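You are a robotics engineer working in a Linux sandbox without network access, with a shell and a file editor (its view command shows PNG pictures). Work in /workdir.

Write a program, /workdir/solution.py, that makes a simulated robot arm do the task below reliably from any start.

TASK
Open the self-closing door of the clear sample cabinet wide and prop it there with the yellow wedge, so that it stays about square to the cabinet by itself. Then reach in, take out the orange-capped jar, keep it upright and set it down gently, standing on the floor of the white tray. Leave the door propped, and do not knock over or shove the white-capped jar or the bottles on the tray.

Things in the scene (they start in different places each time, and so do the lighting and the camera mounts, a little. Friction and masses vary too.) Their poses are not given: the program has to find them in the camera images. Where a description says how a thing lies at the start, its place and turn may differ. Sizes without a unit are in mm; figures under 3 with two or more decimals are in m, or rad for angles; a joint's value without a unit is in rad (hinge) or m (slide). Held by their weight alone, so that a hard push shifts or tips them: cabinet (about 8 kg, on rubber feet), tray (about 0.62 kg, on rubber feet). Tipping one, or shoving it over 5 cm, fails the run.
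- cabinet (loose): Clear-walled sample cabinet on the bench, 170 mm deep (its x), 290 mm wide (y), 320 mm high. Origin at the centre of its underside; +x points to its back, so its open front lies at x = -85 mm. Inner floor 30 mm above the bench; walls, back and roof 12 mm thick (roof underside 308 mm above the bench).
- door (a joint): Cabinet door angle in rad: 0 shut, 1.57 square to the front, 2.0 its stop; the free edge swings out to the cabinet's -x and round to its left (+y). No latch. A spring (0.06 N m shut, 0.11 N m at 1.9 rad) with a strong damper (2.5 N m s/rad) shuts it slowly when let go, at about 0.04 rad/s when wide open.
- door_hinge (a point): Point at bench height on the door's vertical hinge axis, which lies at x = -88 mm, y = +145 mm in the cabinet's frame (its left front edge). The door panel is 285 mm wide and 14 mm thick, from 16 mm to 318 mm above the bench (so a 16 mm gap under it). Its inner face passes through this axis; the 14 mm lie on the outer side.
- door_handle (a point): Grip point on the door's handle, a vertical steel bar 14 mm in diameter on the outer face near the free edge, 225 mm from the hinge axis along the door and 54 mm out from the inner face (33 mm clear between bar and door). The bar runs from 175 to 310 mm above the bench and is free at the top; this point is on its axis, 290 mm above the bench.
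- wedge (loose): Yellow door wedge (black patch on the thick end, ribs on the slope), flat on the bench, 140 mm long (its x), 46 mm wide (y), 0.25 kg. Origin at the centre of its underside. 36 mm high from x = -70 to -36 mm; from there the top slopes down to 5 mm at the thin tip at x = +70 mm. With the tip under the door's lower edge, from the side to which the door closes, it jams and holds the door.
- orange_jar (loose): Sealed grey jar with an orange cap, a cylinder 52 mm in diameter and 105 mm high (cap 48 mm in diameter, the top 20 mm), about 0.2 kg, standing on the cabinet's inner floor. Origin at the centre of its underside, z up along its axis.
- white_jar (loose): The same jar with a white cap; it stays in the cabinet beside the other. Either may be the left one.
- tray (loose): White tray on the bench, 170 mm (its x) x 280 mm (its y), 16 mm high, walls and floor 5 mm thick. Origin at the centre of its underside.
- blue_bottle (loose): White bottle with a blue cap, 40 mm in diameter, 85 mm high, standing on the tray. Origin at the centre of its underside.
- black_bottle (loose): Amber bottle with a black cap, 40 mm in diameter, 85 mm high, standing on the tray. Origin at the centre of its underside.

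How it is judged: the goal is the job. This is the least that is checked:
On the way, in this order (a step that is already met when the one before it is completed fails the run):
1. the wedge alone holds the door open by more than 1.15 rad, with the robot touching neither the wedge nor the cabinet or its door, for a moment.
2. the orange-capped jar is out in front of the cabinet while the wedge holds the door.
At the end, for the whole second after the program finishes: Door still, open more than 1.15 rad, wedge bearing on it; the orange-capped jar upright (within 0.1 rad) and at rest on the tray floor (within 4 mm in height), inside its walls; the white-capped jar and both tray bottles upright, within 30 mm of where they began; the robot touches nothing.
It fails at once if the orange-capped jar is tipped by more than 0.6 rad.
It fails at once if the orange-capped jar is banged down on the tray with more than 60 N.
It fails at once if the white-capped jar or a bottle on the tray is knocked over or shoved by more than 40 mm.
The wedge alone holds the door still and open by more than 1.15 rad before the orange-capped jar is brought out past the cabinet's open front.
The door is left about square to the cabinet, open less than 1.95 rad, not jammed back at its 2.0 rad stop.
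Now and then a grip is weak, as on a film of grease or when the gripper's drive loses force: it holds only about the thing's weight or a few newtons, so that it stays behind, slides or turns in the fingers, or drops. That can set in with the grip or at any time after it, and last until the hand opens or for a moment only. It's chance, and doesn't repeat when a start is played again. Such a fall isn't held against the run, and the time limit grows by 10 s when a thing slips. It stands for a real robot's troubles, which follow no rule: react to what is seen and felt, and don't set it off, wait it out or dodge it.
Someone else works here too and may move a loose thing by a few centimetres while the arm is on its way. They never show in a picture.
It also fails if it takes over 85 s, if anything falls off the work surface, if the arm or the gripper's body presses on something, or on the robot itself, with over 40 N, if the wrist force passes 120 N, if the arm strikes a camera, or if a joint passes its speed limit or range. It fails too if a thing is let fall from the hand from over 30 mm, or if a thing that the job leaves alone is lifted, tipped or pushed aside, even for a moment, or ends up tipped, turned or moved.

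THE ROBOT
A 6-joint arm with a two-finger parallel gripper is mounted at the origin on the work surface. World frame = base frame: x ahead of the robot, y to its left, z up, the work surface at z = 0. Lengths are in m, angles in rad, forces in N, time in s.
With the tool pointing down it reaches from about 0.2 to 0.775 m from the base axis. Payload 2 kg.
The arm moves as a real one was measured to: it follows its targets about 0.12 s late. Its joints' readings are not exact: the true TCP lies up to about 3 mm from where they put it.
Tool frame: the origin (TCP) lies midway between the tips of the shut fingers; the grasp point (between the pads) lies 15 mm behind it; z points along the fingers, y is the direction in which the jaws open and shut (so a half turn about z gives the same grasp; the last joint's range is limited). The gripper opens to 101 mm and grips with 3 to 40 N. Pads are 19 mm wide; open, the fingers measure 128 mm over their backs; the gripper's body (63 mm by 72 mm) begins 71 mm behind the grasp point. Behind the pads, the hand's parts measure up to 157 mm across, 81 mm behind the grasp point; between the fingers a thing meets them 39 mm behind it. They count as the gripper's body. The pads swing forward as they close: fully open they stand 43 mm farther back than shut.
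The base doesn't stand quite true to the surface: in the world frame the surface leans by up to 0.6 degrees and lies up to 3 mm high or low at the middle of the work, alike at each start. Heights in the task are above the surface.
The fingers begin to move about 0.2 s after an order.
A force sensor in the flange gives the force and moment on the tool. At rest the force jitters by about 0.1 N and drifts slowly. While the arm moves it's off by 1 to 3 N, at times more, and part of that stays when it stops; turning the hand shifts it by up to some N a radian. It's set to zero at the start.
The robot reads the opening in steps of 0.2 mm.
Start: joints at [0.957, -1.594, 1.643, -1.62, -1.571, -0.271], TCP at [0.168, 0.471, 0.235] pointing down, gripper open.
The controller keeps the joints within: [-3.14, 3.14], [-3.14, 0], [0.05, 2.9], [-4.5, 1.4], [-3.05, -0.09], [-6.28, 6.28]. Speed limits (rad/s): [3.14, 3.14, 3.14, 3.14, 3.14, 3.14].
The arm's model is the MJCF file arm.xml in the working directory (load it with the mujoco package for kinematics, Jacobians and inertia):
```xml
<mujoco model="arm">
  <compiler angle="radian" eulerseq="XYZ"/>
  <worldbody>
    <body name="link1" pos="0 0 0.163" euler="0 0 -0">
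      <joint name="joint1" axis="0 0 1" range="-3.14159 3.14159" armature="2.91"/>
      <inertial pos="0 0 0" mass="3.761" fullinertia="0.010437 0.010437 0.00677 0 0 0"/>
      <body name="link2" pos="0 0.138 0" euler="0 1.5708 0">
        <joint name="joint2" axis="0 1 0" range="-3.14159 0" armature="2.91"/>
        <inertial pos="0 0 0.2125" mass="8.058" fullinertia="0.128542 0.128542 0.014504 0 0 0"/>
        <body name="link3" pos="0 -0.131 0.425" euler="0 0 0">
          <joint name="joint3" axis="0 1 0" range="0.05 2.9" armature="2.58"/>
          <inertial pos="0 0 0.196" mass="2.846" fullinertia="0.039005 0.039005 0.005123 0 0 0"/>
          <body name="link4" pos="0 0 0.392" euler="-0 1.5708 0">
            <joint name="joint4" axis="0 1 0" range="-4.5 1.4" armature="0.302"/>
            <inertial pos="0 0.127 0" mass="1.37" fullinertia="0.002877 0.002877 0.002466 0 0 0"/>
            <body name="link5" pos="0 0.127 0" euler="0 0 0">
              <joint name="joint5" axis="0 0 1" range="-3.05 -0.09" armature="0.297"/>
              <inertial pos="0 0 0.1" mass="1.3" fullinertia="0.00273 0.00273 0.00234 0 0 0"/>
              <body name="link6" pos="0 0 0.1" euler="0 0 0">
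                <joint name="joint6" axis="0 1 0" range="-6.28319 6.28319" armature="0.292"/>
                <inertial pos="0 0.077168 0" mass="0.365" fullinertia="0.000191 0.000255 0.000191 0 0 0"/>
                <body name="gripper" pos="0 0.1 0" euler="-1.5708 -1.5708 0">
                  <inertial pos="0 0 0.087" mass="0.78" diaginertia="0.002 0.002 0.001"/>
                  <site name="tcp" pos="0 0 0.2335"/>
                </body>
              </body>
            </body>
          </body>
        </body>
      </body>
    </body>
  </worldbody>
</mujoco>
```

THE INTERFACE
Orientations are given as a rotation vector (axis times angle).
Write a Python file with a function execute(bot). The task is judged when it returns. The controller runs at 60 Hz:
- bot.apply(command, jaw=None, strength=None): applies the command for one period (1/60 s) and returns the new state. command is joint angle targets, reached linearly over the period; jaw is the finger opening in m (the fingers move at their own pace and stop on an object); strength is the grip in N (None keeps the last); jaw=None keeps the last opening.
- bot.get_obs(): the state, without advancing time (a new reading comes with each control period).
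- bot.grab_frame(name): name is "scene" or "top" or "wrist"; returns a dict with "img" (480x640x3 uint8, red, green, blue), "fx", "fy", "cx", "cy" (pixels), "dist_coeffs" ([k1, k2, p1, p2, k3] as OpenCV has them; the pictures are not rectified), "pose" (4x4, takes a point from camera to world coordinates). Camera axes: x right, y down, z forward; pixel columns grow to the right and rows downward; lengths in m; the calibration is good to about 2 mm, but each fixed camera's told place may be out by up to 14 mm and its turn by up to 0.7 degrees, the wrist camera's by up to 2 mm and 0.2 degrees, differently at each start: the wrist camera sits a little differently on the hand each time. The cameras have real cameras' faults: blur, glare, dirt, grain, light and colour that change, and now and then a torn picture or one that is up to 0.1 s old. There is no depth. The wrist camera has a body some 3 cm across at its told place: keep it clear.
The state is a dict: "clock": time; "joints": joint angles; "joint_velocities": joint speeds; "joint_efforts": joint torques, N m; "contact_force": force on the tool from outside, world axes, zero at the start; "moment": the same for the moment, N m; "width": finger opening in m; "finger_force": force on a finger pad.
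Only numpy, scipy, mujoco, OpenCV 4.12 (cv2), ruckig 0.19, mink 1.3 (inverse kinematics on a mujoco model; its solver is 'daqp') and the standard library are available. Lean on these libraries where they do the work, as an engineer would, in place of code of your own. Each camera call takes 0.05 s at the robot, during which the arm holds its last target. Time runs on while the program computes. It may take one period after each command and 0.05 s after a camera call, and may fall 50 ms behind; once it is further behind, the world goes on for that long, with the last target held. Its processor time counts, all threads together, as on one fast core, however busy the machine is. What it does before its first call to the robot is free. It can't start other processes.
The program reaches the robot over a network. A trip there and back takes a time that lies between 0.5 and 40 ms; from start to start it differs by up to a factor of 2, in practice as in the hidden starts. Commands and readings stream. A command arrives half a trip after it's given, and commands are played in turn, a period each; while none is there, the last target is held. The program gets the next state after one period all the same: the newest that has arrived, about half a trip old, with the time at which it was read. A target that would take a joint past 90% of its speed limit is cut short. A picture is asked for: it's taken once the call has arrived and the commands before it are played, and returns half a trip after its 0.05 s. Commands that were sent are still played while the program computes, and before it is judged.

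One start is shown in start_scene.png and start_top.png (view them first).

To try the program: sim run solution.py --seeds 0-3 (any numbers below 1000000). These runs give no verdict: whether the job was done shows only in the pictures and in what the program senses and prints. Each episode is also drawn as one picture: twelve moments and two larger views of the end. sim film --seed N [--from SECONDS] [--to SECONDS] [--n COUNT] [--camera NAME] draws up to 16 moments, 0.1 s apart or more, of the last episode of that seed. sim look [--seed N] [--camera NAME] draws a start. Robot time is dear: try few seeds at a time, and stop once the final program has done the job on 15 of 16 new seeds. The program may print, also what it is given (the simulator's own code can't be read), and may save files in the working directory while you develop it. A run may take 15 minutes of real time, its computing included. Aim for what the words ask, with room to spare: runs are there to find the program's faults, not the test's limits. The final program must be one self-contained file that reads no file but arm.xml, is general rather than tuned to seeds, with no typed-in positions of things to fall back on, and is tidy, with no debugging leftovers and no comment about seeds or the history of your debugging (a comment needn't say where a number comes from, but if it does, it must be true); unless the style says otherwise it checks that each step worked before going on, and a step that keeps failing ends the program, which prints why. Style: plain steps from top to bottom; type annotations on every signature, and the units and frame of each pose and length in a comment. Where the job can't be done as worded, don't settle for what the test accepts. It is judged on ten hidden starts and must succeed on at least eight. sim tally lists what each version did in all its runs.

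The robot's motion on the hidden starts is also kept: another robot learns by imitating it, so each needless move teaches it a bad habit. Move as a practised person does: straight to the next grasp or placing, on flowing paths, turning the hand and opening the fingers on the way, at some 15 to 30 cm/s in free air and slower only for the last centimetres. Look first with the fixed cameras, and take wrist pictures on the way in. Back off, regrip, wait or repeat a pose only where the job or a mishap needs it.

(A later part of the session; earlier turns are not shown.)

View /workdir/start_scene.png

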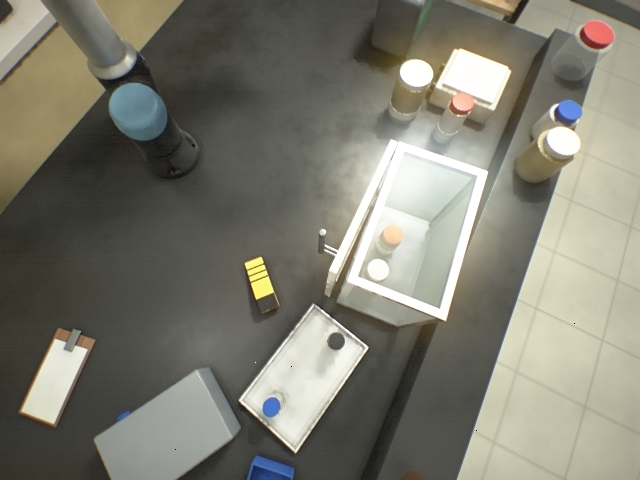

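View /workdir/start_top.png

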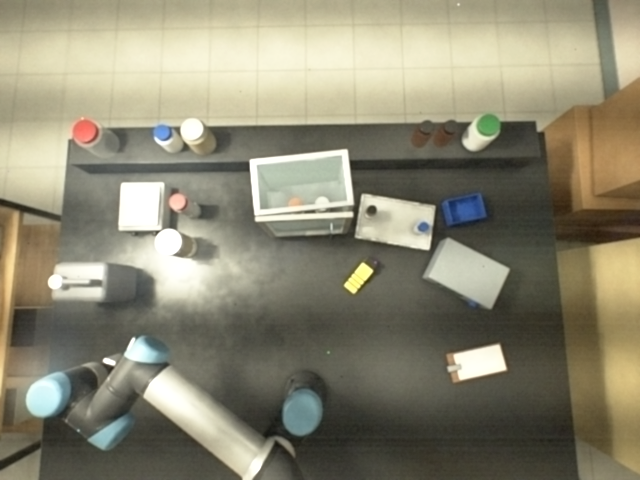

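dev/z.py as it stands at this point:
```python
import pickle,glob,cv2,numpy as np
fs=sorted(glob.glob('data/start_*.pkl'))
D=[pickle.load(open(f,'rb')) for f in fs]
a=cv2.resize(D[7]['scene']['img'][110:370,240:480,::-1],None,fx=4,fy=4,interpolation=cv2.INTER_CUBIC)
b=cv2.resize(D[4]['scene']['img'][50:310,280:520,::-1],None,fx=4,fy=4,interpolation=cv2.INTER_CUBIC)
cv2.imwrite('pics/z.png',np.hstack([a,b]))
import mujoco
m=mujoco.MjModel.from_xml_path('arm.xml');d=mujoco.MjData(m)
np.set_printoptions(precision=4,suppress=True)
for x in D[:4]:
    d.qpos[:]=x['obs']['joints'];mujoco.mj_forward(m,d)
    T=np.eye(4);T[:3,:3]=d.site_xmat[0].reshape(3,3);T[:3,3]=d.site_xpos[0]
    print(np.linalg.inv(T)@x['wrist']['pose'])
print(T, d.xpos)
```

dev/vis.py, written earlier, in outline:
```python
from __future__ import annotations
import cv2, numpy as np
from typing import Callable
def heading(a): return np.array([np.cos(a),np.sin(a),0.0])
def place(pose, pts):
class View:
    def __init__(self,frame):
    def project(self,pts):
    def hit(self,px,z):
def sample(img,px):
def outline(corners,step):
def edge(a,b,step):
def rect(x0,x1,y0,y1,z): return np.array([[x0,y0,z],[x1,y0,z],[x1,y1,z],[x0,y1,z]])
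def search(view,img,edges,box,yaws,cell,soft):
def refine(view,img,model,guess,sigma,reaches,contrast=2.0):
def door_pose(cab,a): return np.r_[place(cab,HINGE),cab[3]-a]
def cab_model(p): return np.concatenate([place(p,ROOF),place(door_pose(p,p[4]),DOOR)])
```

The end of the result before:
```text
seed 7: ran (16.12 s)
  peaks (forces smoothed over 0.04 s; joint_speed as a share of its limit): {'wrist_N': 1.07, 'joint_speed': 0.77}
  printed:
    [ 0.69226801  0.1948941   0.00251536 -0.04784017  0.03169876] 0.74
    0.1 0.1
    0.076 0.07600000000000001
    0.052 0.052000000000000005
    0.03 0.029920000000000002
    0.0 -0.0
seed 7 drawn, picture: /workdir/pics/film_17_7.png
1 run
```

```bash
cd /workdir; cat > dev/z.py <<'E'
import pickle,glob,cv2,numpy as np
L=pickle.load(open(sorted(glob.glob('data/ex1_*.pkl'))[-1],'rb'))
g=lambda n:L[n]['img'][...,::-1]
cv2.imwrite('pics/z.png',np.vstack([np.hstack([g('h1'),g('h2'),g('w1')]),np.hstack([g('w2'),g('g100'),g('g52')]),np.hstack([g('g76'),g('g30'),g('g0')])]))
E
python dev/z.py
```

View /workdir/pics/z.png

View /workdir/pics/film_17_7.png

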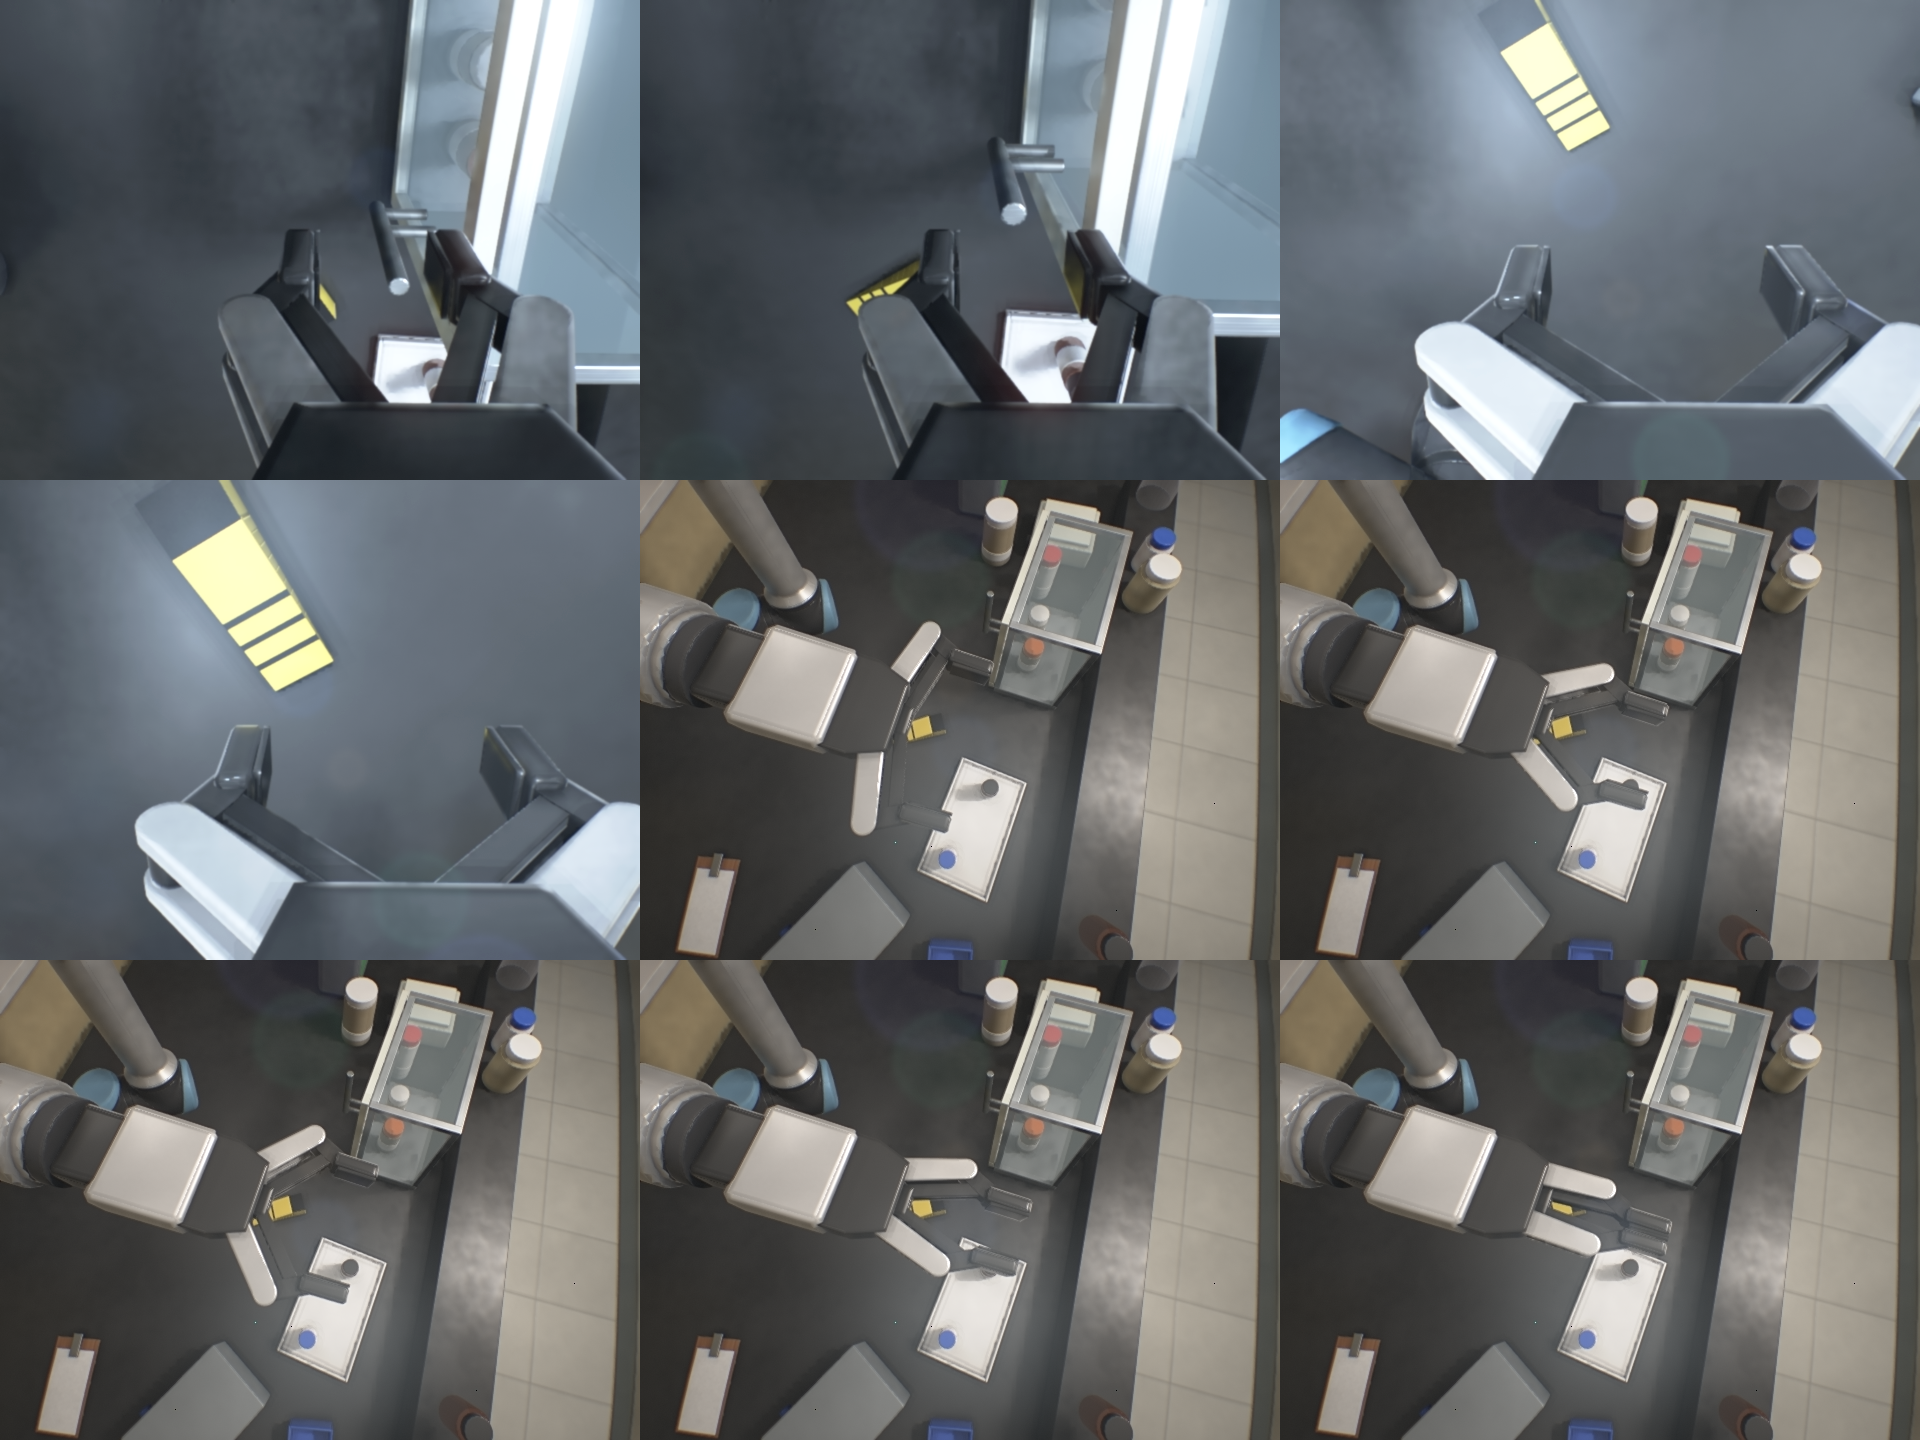

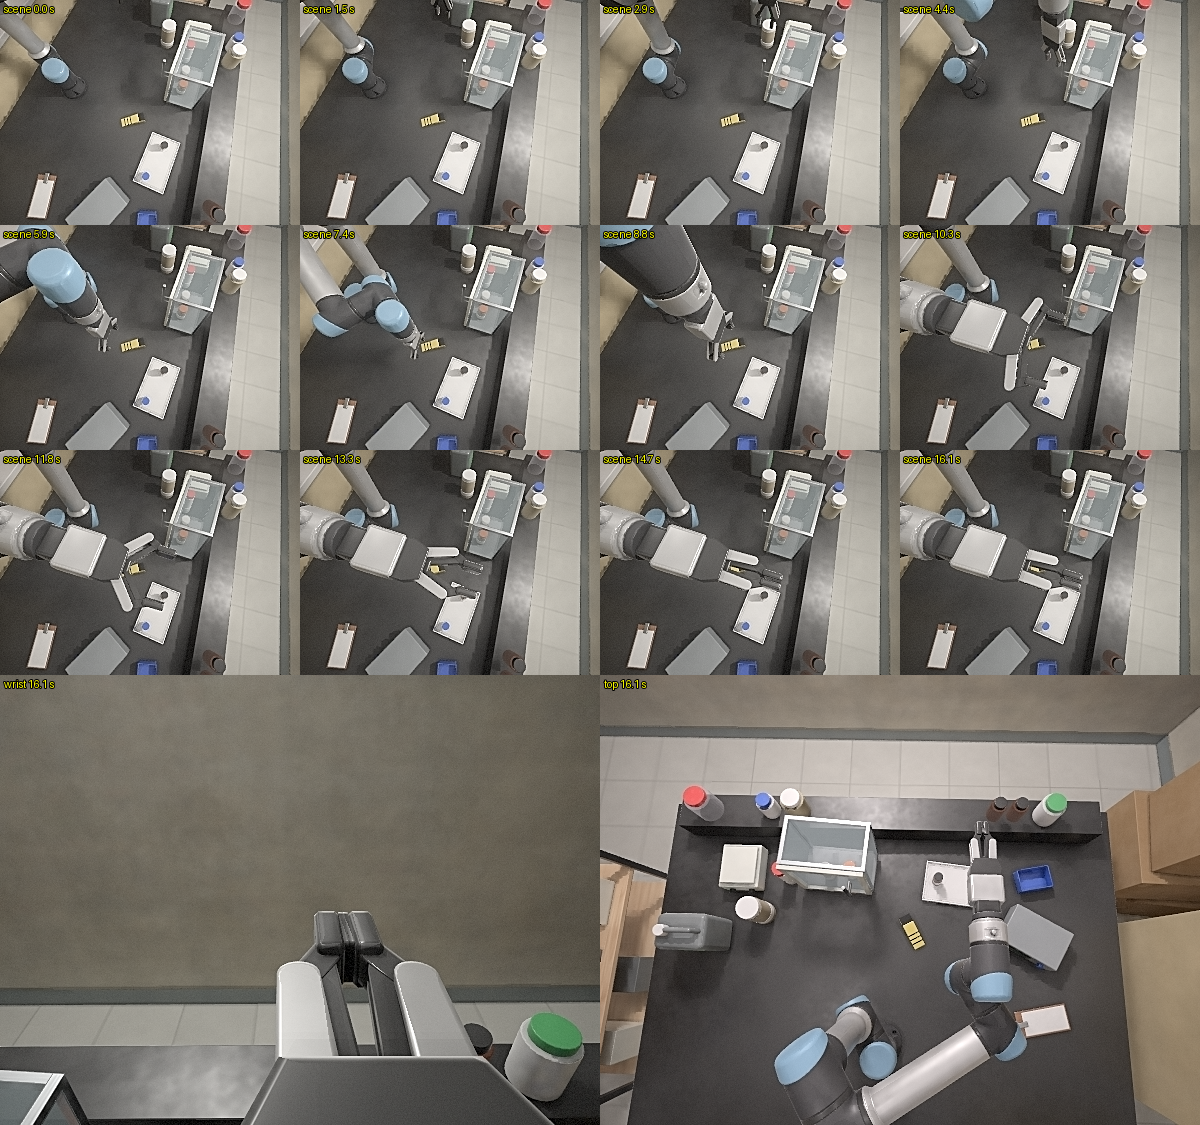

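```bash
cd /workdir; cat > dev/z.py <<'E'
import sys;sys.path.insert(0,'dev')
from vis import *
import pickle,glob
np.set_printoptions(precision=4,suppress=True,linewidth=200)
L=pickle.load(open(sorted(glob.glob('data/ex1_*.pkl'))[-1],'rb'))
out=[]
for n in ('w1','w2'):
    v=View(L[n]); yel=v.smooth@np.float32([.7,.7,-1])
    s,w=search(v,yel,WEDGE[::2],(.35,.45,-.17,-.07),np.arange(2.5,4.5,.1),.003,6.)
    w,q,g=refine(v,v.grey,lambda p:place(p,WEDGE),w,[.01,.01,.01,.1],(10,5,2))
    print(s,w,q)
    x=np.arange(-.08,.08,.0002);y=np.arange(-.035,.035,.0002)
    X,Y=np.meshgrid(x,y);Z=np.interp(X,[-.036,.07],[.036,.005])
    im=sample(v.rgb,v.project(place(w,np.stack([X,Y,Z],-1))))
    pr=im[100:250].mean((0,2)); t=(pr.max()+pr.min())/2
    print(x[1:][np.diff((pr>t).astype(int))!=0])
    out.append(im)
o2=[]
for n in ('h1','h2'):
    v=View(L[n]); c=L['cab'].copy(); c[4]=0
    x=np.arange(-.17,-.01,.0004);y=np.arange(-.19,.05,.0004)
    X,Y=np.meshgrid(x,y)
    im=sample(v.rgb,v.project(place(c,np.stack([X,Y,0*X+.318],-1)))); o2.append(im)
    print(n); print(np.c_[x*1000,im[380:420].mean((0,2))][150:290:2].T.round(1))
    print(np.c_[y*1000,im[:,370:390].mean((1,2))][90:190:2].T.round(1))
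cv2.imwrite('pics/z.png',np.vstack(out+[np.hstack(o2)])[...,::-1])
E
python dev/z.py
```

View /workdir/pics/z.png

```text
0.8256401 [ 0.4353 -0.1033  0.0061  3.6526] 1.0
[-0.036   0.0106  0.014   0.0286  0.0316  0.0462  0.0496  0.07  ]
0.82305163 [ 0.4346 -0.1032  0.0024  3.6522] 0.9516129032258065
[-0.036   0.0102  0.0142  0.0282  0.032   0.046   0.05    0.07  ]
h1
[[-110.  -109.2 -108.4 -107.6 -106.8 -106.  -105.2 -104.4 -103.6 -102.8 -102.  -101.2 -100.4  -99.6  -98.8  -98.   -97.2  -96.4  -95.6  -94.8  -94.   -93.2  -92.4  -91.6  -90.8  -90.   -89.2  -88.4
   -87.6  -86.8  -86.   -85.2  -84.4  -83.6  -82.8  -82.   -81.2  -80.4  -79.6  -78.8  -78.   -77.2  -76.4  -75.6  -74.8  -74.   -73.2  -72.4  -71.6  -70.8  -70.   -69.2  -68.4  -67.6  -66.8  -66.
   -65.2  -64.4  -63.6  -62.8  -62.   -61.2  -60.4  -59.6  -58.8  -58.   -57.2  -56.4  -55.6  -54.8]
 [ 121.9  124.6  125.6  126.5  127.   131.7  170.8  230.7  250.3  252.7  253.   253.   253.1  253.1  253.   253.   253.2  253.1  252.9  252.9  252.8  252.5  250.6  217.2  148.3  131.5  131.6  144.2
   184.4  224.1  236.6  239.3  241.5  242.   240.5  240.7  239.   239.6  241.5  240.3  241.7  241.1  238.2  237.8  223.2  185.6  167.7  165.8  165.4  164.6  163.7  162.6  162.   161.6  161.2  160.9
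   160.4  159.9  159.2  158.5  157.7  157.1  156.5  156.   155.6  155.   154.   153.2  152.3  151.5]]
[[-154.  -153.2 -152.4 -151.6 -150.8 -150.  -149.2 -148.4 -147.6 -146.8 -146.  -145.2 -144.4 -143.6 -142.8 -142.  -141.2 -140.4 -139.6 -138.8 -138.  -137.2 -136.4 -135.6 -134.8 -134.  -133.2 -132.4
  -131.6 -130.8 -130.  -129.2 -128.4 -127.6 -126.8 -126.  -125.2 -124.4 -123.6 -122.8 -122.  -121.2 -120.4 -119.6 -118.8 -118.  -117.2 -116.4 -115.6 -114.8]
 [  33.6   33.7   33.7   33.7   34.1   34.4   34.6   34.8   35.1   35.2   35.3   35.5   35.6   35.7   35.7   36.4   36.6   37.3   41.9   71.2  117.3  151.5  172.2  183.7  191.6  192.7  188.4  187.7
   189.6  191.3  195.   197.6  195.2  195.2  198.8  217.8  250.4  251.   233.1  164.4  145.7  143.4  142.5  142.   141.6  141.4  141.5  141.7  141.6  141.6]]
h2
[[-110.  -109.2 -108.4 -107.6 -106.8 -106.  -105.2 -104.4 -103.6 -102.8 -102.  -101.2 -100.4  -99.6  -98.8  -98.   -97.2  -96.4  -95.6  -94.8  -94.   -93.2  -92.4  -91.6  -90.8  -90.   -89.2  -88.4
   -87.6  -86.8  -86.   -85.2  -84.4  -83.6  -82.8  -82.   -81.2  -80.4  -79.6  -78.8  -78.   -77.2  -76.4  -75.6  -74.8  -74.   -73.2  -72.4  -71.6  -70.8  -70.   -69.2  -68.4  -67.6  -66.8  -66.
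   -65.2  -64.4  -63.6  -62.8  -62.   -61.2  -60.4  -59.6  -58.8  -58.   -57.2  -56.4  -55.6  -54.8]
 [ 133.1  132.8  133.5  134.1  134.2  134.8  148.3  209.9  248.2  253.9  254.3  254.5  254.5  254.6  254.6  254.4  254.4  254.4  254.3  254.3  254.3  254.2  254.3  248.6  180.8  150.   149.4  152.5
   180.4  230.3  249.7  253.2  254.3  254.7  254.1  254.1  254.   253.5  254.4  253.6  254.6  254.8  254.1  253.5  250.4  224.7  216.8  216.2  216.   215.8  215.   213.5  208.3  205.8  205.8  205.5
   205.2  202.6  179.1  156.3  155.   154.4  153.6  153.1  152.4  151.6  151.1  150.6  150.2  149.6]]
[[-154.  -153.2 -152.4 -151.6 -150.8 -150.  -149.2 -148.4 -147.6 -146.8 -146.  -145.2 -144.4 -143.6 -142.8 -142.  -141.2 -140.4 -139.6 -138.8 -138.  -137.2 -136.4 -135.6 -134.8 -134.  -133.2 -132.4
  -131.6 -130.8 -130.  -129.2 -128.4 -127.6 -126.8 -126.  -125.2 -124.4 -123.6 -122.8 -122.  -121.2 -120.4 -119.6 -118.8 -118.  -117.2 -116.4 -115.6 -114.8]
 [  32.6   32.9   33.3   33.5   34.2   34.7   35.3   35.8   36.6   37.2   37.8   38.6   39.4   40.4   41.3   42.2   43.2   44.4   55.8   96.4  144.   178.6  188.   195.9  201.8  193.8  192.2  197.5
   196.9  199.8  208.7  202.8  201.8  200.2  212.9  246.8  253.1  225.   152.5  138.9  136.4  135.2  134.1  134.   134.   134.1  133.4  132.7  141.8  148.6]]
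```

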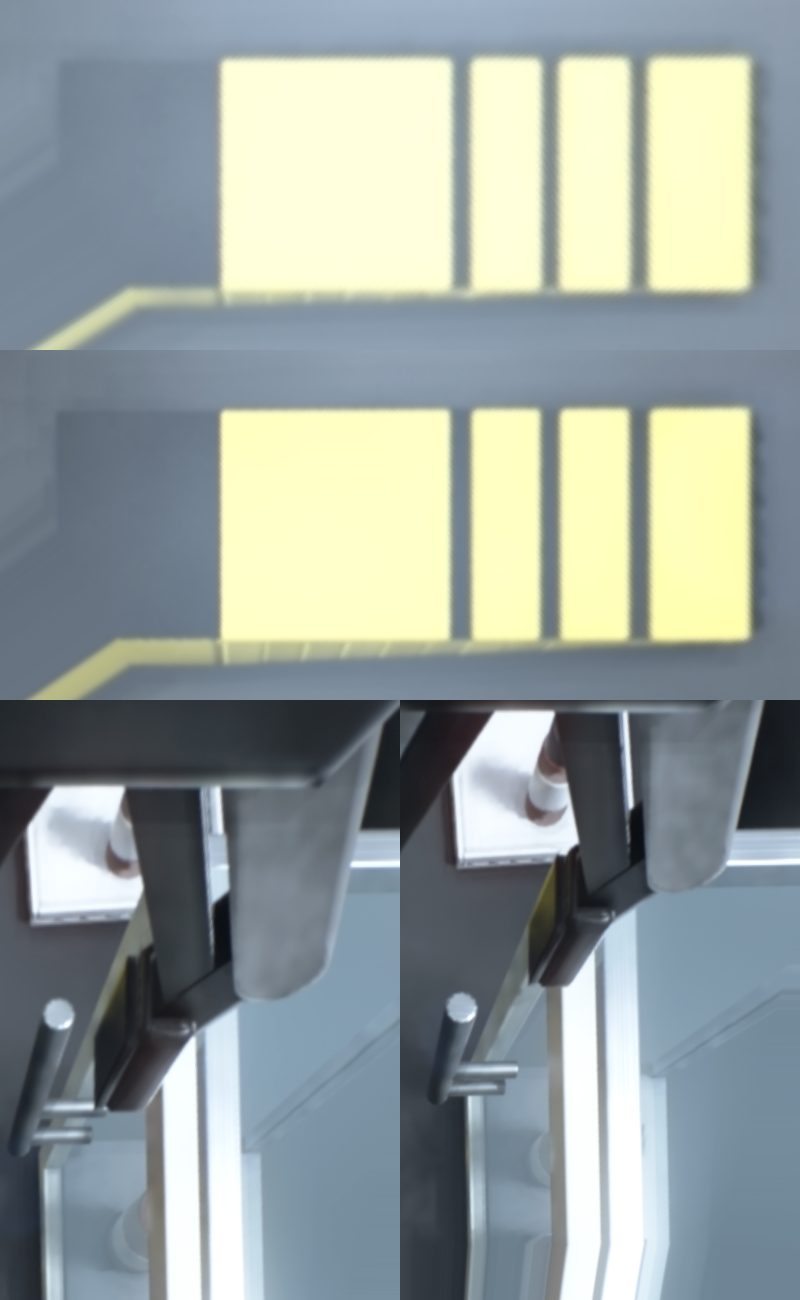

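```bash
cd /workdir; cat >> dev/vis.py <<'E'
ROOF=np.concatenate([outline(rect(-.085,.085,-.145,.145,.32),.012),outline(rect(-.071,.071,-.131,.131,.32)[::-1],.012)])
def slope(x0,x1):
    r=rect(x0,x1,-.023,.023,0); r[:,2]=np.interp(r[:,0],[-.036,.07],[.036,.005]); return r
AREA=(.25,.8,-.5,.35)
E
cat > dev/t1.py <<'E'
import sys;sys.path.insert(0,'dev')
from vis import *
import pickle,glob,time
np.set_printoptions(precision=3,suppress=True,linewidth=200)
D=[pickle.load(open(f,'rb')) for f in sorted(glob.glob('data/start_*.pkl'))]
ims=[];ims2=[]
for i,d in enumerate(D):
  for n in ['scene','top']:
    t0=time.time()
    v=View(d[n])
    s,c=search(v,v.grey,ROOF,AREA,np.arange(-.4,.41,.04),.004,3.)
    best=None
    for a in (0.01,.05,.09,.13):
        r=refine(v,v.grey,cab_model,np.r_[c,a],[.01,.01,.005,.05,.1],(3,2))
        if best is None or r[1]>best[1]: best=r
    p,q,good=best
    t1=time.time()
    st,tr=search(v,v.grey,TRAY,AREA,np.arange(-.6,.61,.06),.005,3.)
    tr,qt,gt=refine(v,v.grey,lambda p:place(p,TRAY),tr,[.01,.01,.003,.05],(4,3,2))
    yel=v.smooth@np.float32([.7,.7,-1])
    sw,w=search(v,yel,WEDGE[::2],AREA,np.arange(0,np.pi,.12),.005,6.)
    res=[]
    for w0 in (w,np.r_[place(w,[.034,0,0]),w[3]+np.pi]):
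        w1,qw,gw=refine(v,v.grey,lambda p:place(p,WEDGE),w0,[.01,.01,.003,.1],(3,2))
        pts=np.array([[[x,y,np.interp(x,[-.036,.07],[.036,.005])] for y in(-.012,0,.012)] for x in (-.014,.004,.022,.012,.030,.048)])
        g=sample(v.grey,v.project(place(w1,pts))).mean(1)
        res.append((g[:3].mean()-g[3:].mean(),qw,w1))
    res.sort(key=lambda r:-r[0]); w=res[0][2]
    hand=place(w,[-.045-.089,-.022,0]); hand=place([0,0,0,-p[3]],hand-p[:3])
    print(i,n[:3],'%.2f %.2f'%(s,q),p,'| %.2f %.2f'%(st,qt),tr,'| %.2f %.2f %.1f %.1f'%(sw,res[0][1],res[0][0],res[1][0]),w,'%.2f %.2f'%(t1-t0,time.time()-t1),hand[:2])
    if n=='scene':
        X,Y=np.meshgrid(np.arange(.1,-.1,-.001),np.arange(.15,-.15,-.001),indexing='ij')
        im=sample(v.rgb,v.project(place(p,np.stack([X,Y,0*X+.135],-1)))); im[::50]=0; im[:,::50]=0; ims.append(im)
        im=sample(v.rgb,v.project(place(tr,np.stack([X,Y,0*X+.09],-1)))); im[::50]=0; im[:,::50]=0; ims2.append(im)
ims+=ims2
cv2.imwrite('pics/z.png',np.vstack([np.hstack(ims[i:i+4]) for i in range(0,32,4)])[...,::-1])
E
python dev/t1.py
```

View /workdir/pics/z.png

```text
0 sce 0.55 0.97 [ 0.709  0.08  -0.006 -0.005  0.036] | 0.91 1.00 [ 0.645 -0.238 -0.001 -0.048] | 0.85 1.00 60.4 -0.1 [ 0.451 -0.235  0.     3.155] 0.07 0.05 [-0.123 -0.291]
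0 top 0.63 0.70 [ 0.694  0.097  0.001 -0.002  0.082] | 0.92 1.00 [ 0.628 -0.217  0.001 -0.056] | 0.81 0.94 16.4 -12.8 [ 0.434 -0.216  0.     3.123] 0.08 0.05 [-0.125 -0.293]
1 sce 0.83 1.00 [ 0.686  0.048  0.005 -0.129  0.014] | 0.91 1.00 [ 0.592 -0.351  0.002 -0.191] | 0.86 1.00 60.0 -48.5 [ 0.485 -0.157  0.     3.467] 0.07 0.05 [-0.062 -0.151]
1 top 0.65 0.89 [ 0.699  0.051  0.001 -0.12   0.022] | 0.92 0.94 [ 0.605 -0.349  0.001 -0.18 ] | 0.81 0.97 27.5 -25.4 [ 0.502 -0.157  0.     3.396] 0.07 0.05 [-0.055 -0.161]
2 sce 0.76 0.99 [ 0.677  0.115 -0.008  0.026  0.042] | 0.93 1.00 [ 0.6   -0.281 -0.    -0.195] | 0.85 1.00 46.8 26.7 [ 0.405 -0.179  0.     2.248] 0.07 0.05 [-0.182 -0.381]
2 top 0.69 0.65 [ 0.682  0.102 -0.     0.024  0.052] | 0.91 0.98 [ 0.6   -0.296  0.001 -0.18 ] | 0.81 1.00 24.5 -17.4 [ 0.404 -0.191  0.     2.254] 0.07 0.05 [-0.186 -0.378]
3 sce 0.74 0.91 [ 0.697  0.176 -0.001 -0.109  0.018] | 0.93 1.00 [ 0.623 -0.267 -0.001 -0.061] | 0.87 1.00 64.5 -54.1 [ 0.461 -0.113  0.     3.541] 0.08 0.05 [-0.097 -0.228]
3 top 0.82 0.97 [ 0.717  0.175  0.    -0.103  0.033] | 0.91 0.98 [ 0.642 -0.274  0.    -0.057] | 0.81 1.00 24.2 -8.6 [ 0.479 -0.12   0.     3.507] 0.07 0.05 [-0.096 -0.238]
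4 sce 0.70 0.94 [ 0.674  0.194  0.002 -0.105  0.076] | 0.91 1.00 [ 0.612 -0.301  0.002  0.093] | 0.75 0.94 28.8 -26.9 [ 0.524 -0.1    0.     3.563] 0.07 0.05 [-0.014 -0.222]
4 top 0.77 0.96 [ 0.673  0.189 -0.003 -0.119  0.063] | 0.91 1.00 [ 0.605 -0.299  0.001  0.067] | 0.76 0.95 4.7 0.6 [ 0.525 -0.1    0.     3.502] 0.07 0.05 [-0.004 -0.223]
5 sce 0.82 0.96 [ 0.693  0.124 -0.006 -0.047  0.014] | 0.93 1.00 [ 0.616 -0.254  0.001  0.028] | 0.86 1.00 54.3 15.3 [ 0.427 -0.132  0.     2.717] 0.07 0.05 [-0.121 -0.297]
5 top 0.65 0.74 [ 0.691  0.121 -0.001 -0.05   0.037] | 0.93 0.92 [ 0.608 -0.25   0.001  0.011] | 0.80 0.92 12.5 -9.3 [ 0.426 -0.124  0.     2.748] 0.07 0.05 [-0.12  -0.283]
6 sce 0.46 0.92 [ 0.691  0.2   -0.005 -0.074  0.005] | 0.91 1.00 [ 0.625 -0.288  0.    -0.119] | 0.83 1.00 60.1 -44.6 [ 0.426 -0.1    0.     3.654] 0.07 0.05 [-0.142 -0.227]
6 top 0.70 0.68 [ 0.693  0.195  0.002 -0.051  0.031] | 0.92 1.00 [ 0.635 -0.295  0.001 -0.114] | 0.82 1.00 27.0 -26.0 [ 0.435 -0.109  0.     3.642] 0.07 0.05 [-0.139 -0.227]
7 sce 0.84 1.00 [0.663 0.021 0.002 0.095 0.055] | 0.92 1.00 [ 0.602 -0.309  0.002 -0.174] | 0.82 1.00 34.4 -1.9 [ 0.36  -0.255  0.     2.33 ] 0.07 0.05 [-0.228 -0.339]
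7 top 0.81 0.98 [0.653 0.014 0.001 0.094 0.049] | 0.90 1.00 [ 0.593 -0.319  0.001 -0.181] | 0.80 1.00 28.2 -20.4 [ 0.352 -0.265  0.     2.325] 0.07 0.05 [-0.227 -0.342]
8 sce 0.77 0.98 [0.676 0.148 0.    0.075 0.005] | 0.92 1.00 [ 0.6   -0.341  0.001 -0.088] | 0.86 1.00 55.9 10.2 [ 0.464 -0.113  0.     2.704] 0.07 0.05 [-0.103 -0.291]
8 top 0.42 0.33 [0.7   0.145 0.001 0.074 0.046] | 0.89 0.62 [ 0.619 -0.341  0.    -0.142] | 0.71 0.73 2.1 -1.1 [ 0.482 -0.115  0.     2.621] 0.07 0.05 [-0.113 -0.3  ]
9 sce 0.72 0.98 [ 0.713  0.083 -0.009  0.076  0.017] | 0.93 1.00 [ 0.654 -0.327  0.001  0.163] | 0.85 1.00 28.7 9.5 [ 0.493 -0.032  0.     2.492] 0.07 0.05 [-0.113 -0.17 ]
9 top 0.85 1.00 [0.704 0.08  0.    0.08  0.032] | 0.93 0.99 [ 0.64  -0.33   0.001  0.177] | 0.83 1.00 24.8 -22.9 [ 0.48  -0.03   0.     2.508] 0.07 0.05 [-0.116 -0.162]
10 sce 0.64 1.00 [ 0.693  0.118  0.001 -0.092  0.007] | 0.93 1.00 [ 0.611 -0.35   0.002 -0.115] | 0.82 1.00 51.7 13.7 [ 0.433 -0.142  0.     2.291] 0.07 0.05 [-0.123 -0.359]
10 top 0.69 0.62 [ 0.689  0.108  0.    -0.095  0.029] | 0.93 1.00 [ 0.603 -0.355  0.001 -0.118] | 0.80 1.00 14.1 -7.8 [ 0.427 -0.149  0.     2.28 ] 0.07 0.05 [-0.125 -0.358]
11 sce 0.48 0.54 [ 0.669  0.147 -0.007 -0.119  0.13 ] | 0.93 1.00 [ 0.603 -0.281  0.     0.198] | 0.85 1.00 42.1 2.3 [ 0.43  -0.217  0.     2.983] 0.07 0.05 [-0.059 -0.374]
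11 top 0.43 0.45 [ 0.682  0.15  -0.    -0.112  0.011] | 0.78 0.57 [ 0.592 -0.279  0.     0.177] | 0.48 0.55 0.3 -0.4 [ 0.417 -0.212  0.     2.856] 0.07 0.05 [-0.087 -0.391]
12 sce 0.80 0.99 [ 0.702  0.045 -0.004 -0.061  0.006] | 0.93 1.00 [ 0.601 -0.307  0.001 -0.104] | 0.87 1.00 51.8 6.2 [ 0.373 -0.229  0.     2.406] 0.07 0.05 [-0.193 -0.36 ]
12 top 0.69 1.00 [ 0.719  0.053  0.001 -0.055  0.011] | 0.88 0.99 [ 0.618 -0.299  0.001 -0.104] | 0.80 1.00 29.4 -24.4 [ 0.389 -0.221  0.     2.403] 0.07 0.05 [-0.196 -0.359]
13 sce 0.70 0.91 [ 0.666  0.127 -0.009 -0.087  0.049] | 0.91 1.00 [ 0.623 -0.281 -0.001  0.066] | 0.84 1.00 44.1 12.3 [ 0.412 -0.193  0.     2.455] 0.07 0.05 [-0.102 -0.398]
13 top 0.77 0.78 [ 0.664  0.137  0.001 -0.087  0.058] | 0.91 1.00 [ 0.618 -0.27   0.001  0.059] | 0.81 0.97 13.6 -9.8 [ 0.405 -0.181  0.     2.412] 0.07 0.05 [-0.11  -0.402]
14 sce 0.79 0.97 [ 0.687  0.136 -0.     0.098  0.013] | 0.94 1.00 [ 0.608 -0.286  0.001 -0.01 ] | 0.87 1.00 47.9 8.6 [ 0.375 -0.227  0.     2.308] 0.07 0.05 [-0.249 -0.425]
14 top 0.76 0.91 [0.689 0.141 0.    0.114 0.024] | 0.88 1.00 [ 0.61  -0.285  0.001 -0.013] | 0.78 0.97 14.8 -11.6 [ 0.375 -0.227  0.     2.28 ] 0.07 0.05 [-0.261 -0.429]
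15 sce 0.53 0.91 [ 0.694  0.102 -0.004  0.095 -0.001] | 0.91 1.00 [ 0.641 -0.276 -0.001  0.083] | 0.86 1.00 59.5 -2.5 [ 0.349 -0.334  0.     2.455] 0.07 0.05 [-0.273 -0.48 ]
15 top 0.77 0.99 [ 0.698  0.113 -0.001  0.118  0.019] | 0.85 1.00 [ 0.645 -0.268  0.001  0.104] | 0.80 1.00 19.8 -10.9 [ 0.351 -0.33   0.     2.432] 0.07 0.05 [-0.29  -0.482]
```

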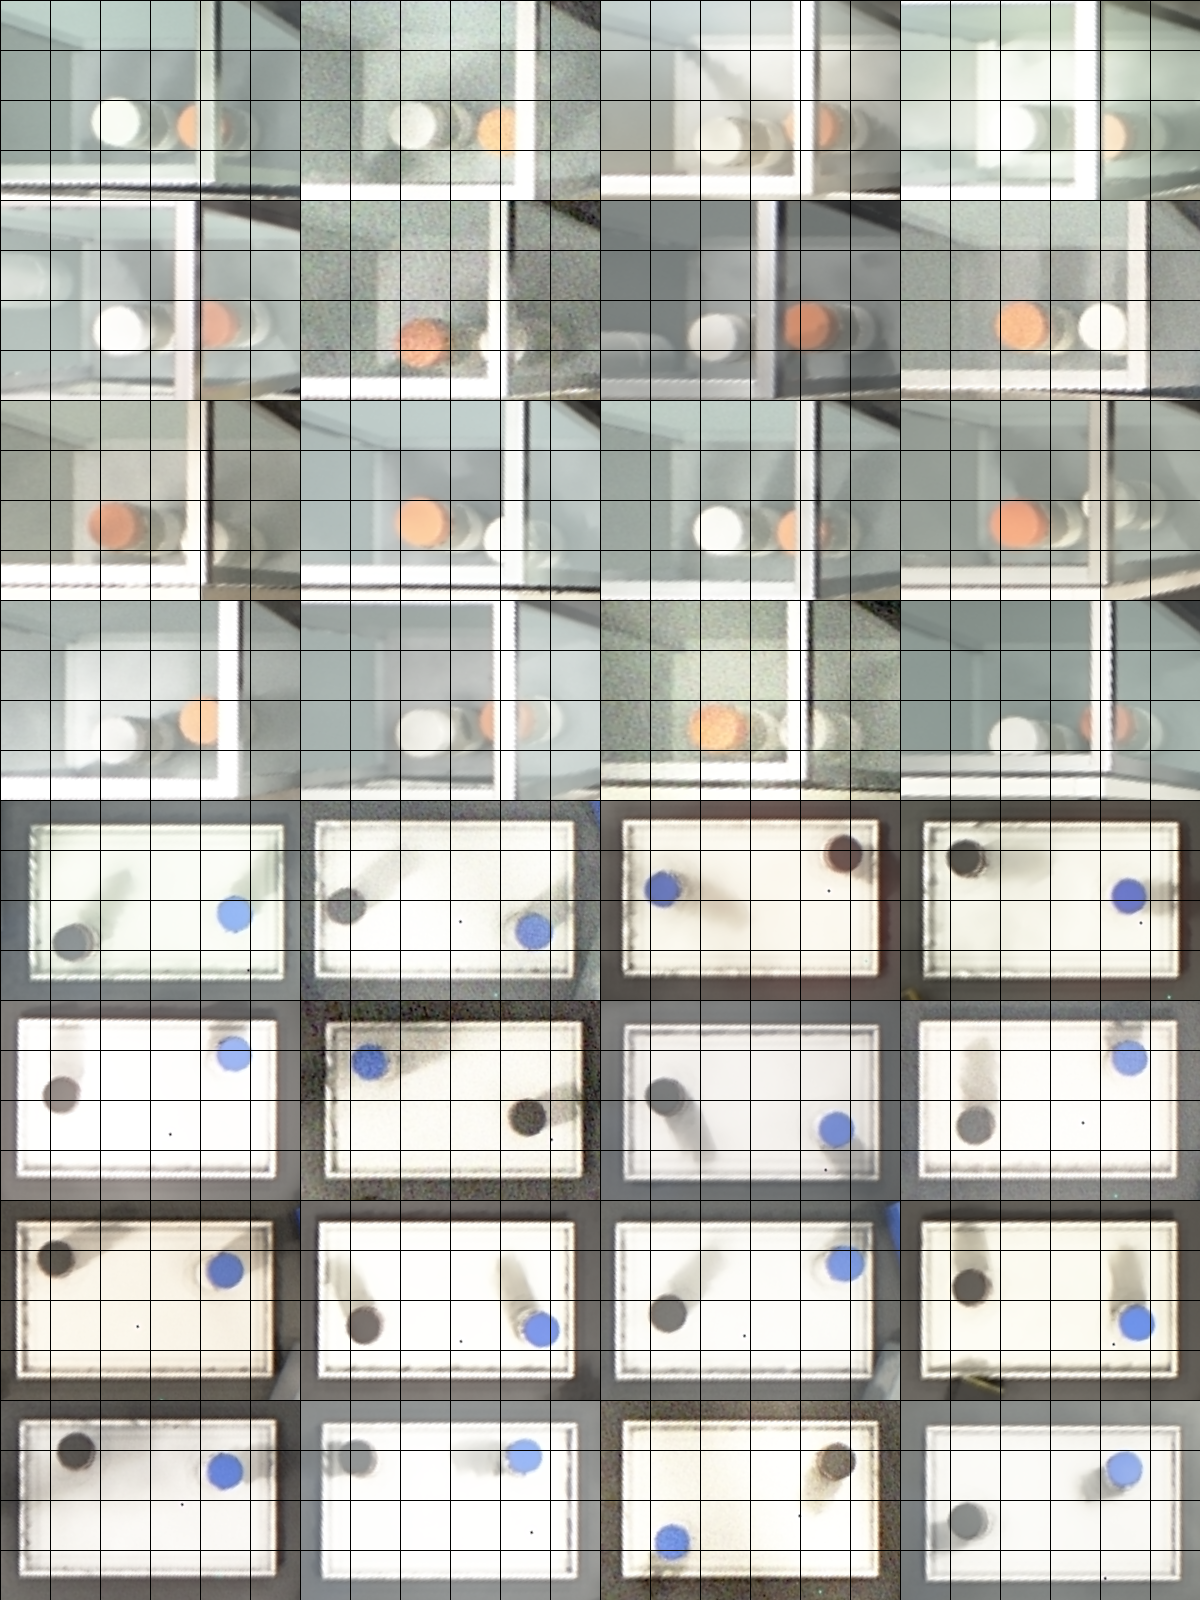

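```bash
cd /workdir; cat > dev/z.py <<'E'
import sys;sys.path.insert(0,'dev')
from vis import *
import pickle,glob,mujoco
L=pickle.load(open(sorted(glob.glob('data/ex1_*.pkl'))[-1],'rb'))
m=mujoco.MjModel.from_xml_path('arm.xml');d=mujoco.MjData(m)
out=[]
for n in ('g100','g76','g52','g30','g0'):
    d.qpos[:]=L[n]['obs']['joints'];mujoco.mj_forward(m,d)
    R=d.site_xmat[0].reshape(3,3);p=d.site_xpos[0]
    v=View(L[n])
    Z,Y=np.meshgrid(np.arange(-.29,.03,.00025),np.arange(-.09,.09,.00025))
    im=sample(v.rgb,v.project(np.stack([0*Y+.008,Y,Z],-1)@R.T+p))
    im=(255*(im/255.)**.6).astype(np.uint8)
    im[::40]=(im[::40]*.6); im[:,::40]=im[:,::40]*.6; im[360]=(255,0,0); im[:,1160]=(255,0,0)
    out.append(im)
cv2.imwrite('pics/z.png',np.vstack([np.hstack([out[2],out[0][:,640:]]),np.hstack([out[1][:,640:],out[3][:,640:],out[4][:,640:]])])[...,::-1])
E
python dev/z.py
```

View /workdir/pics/z.png

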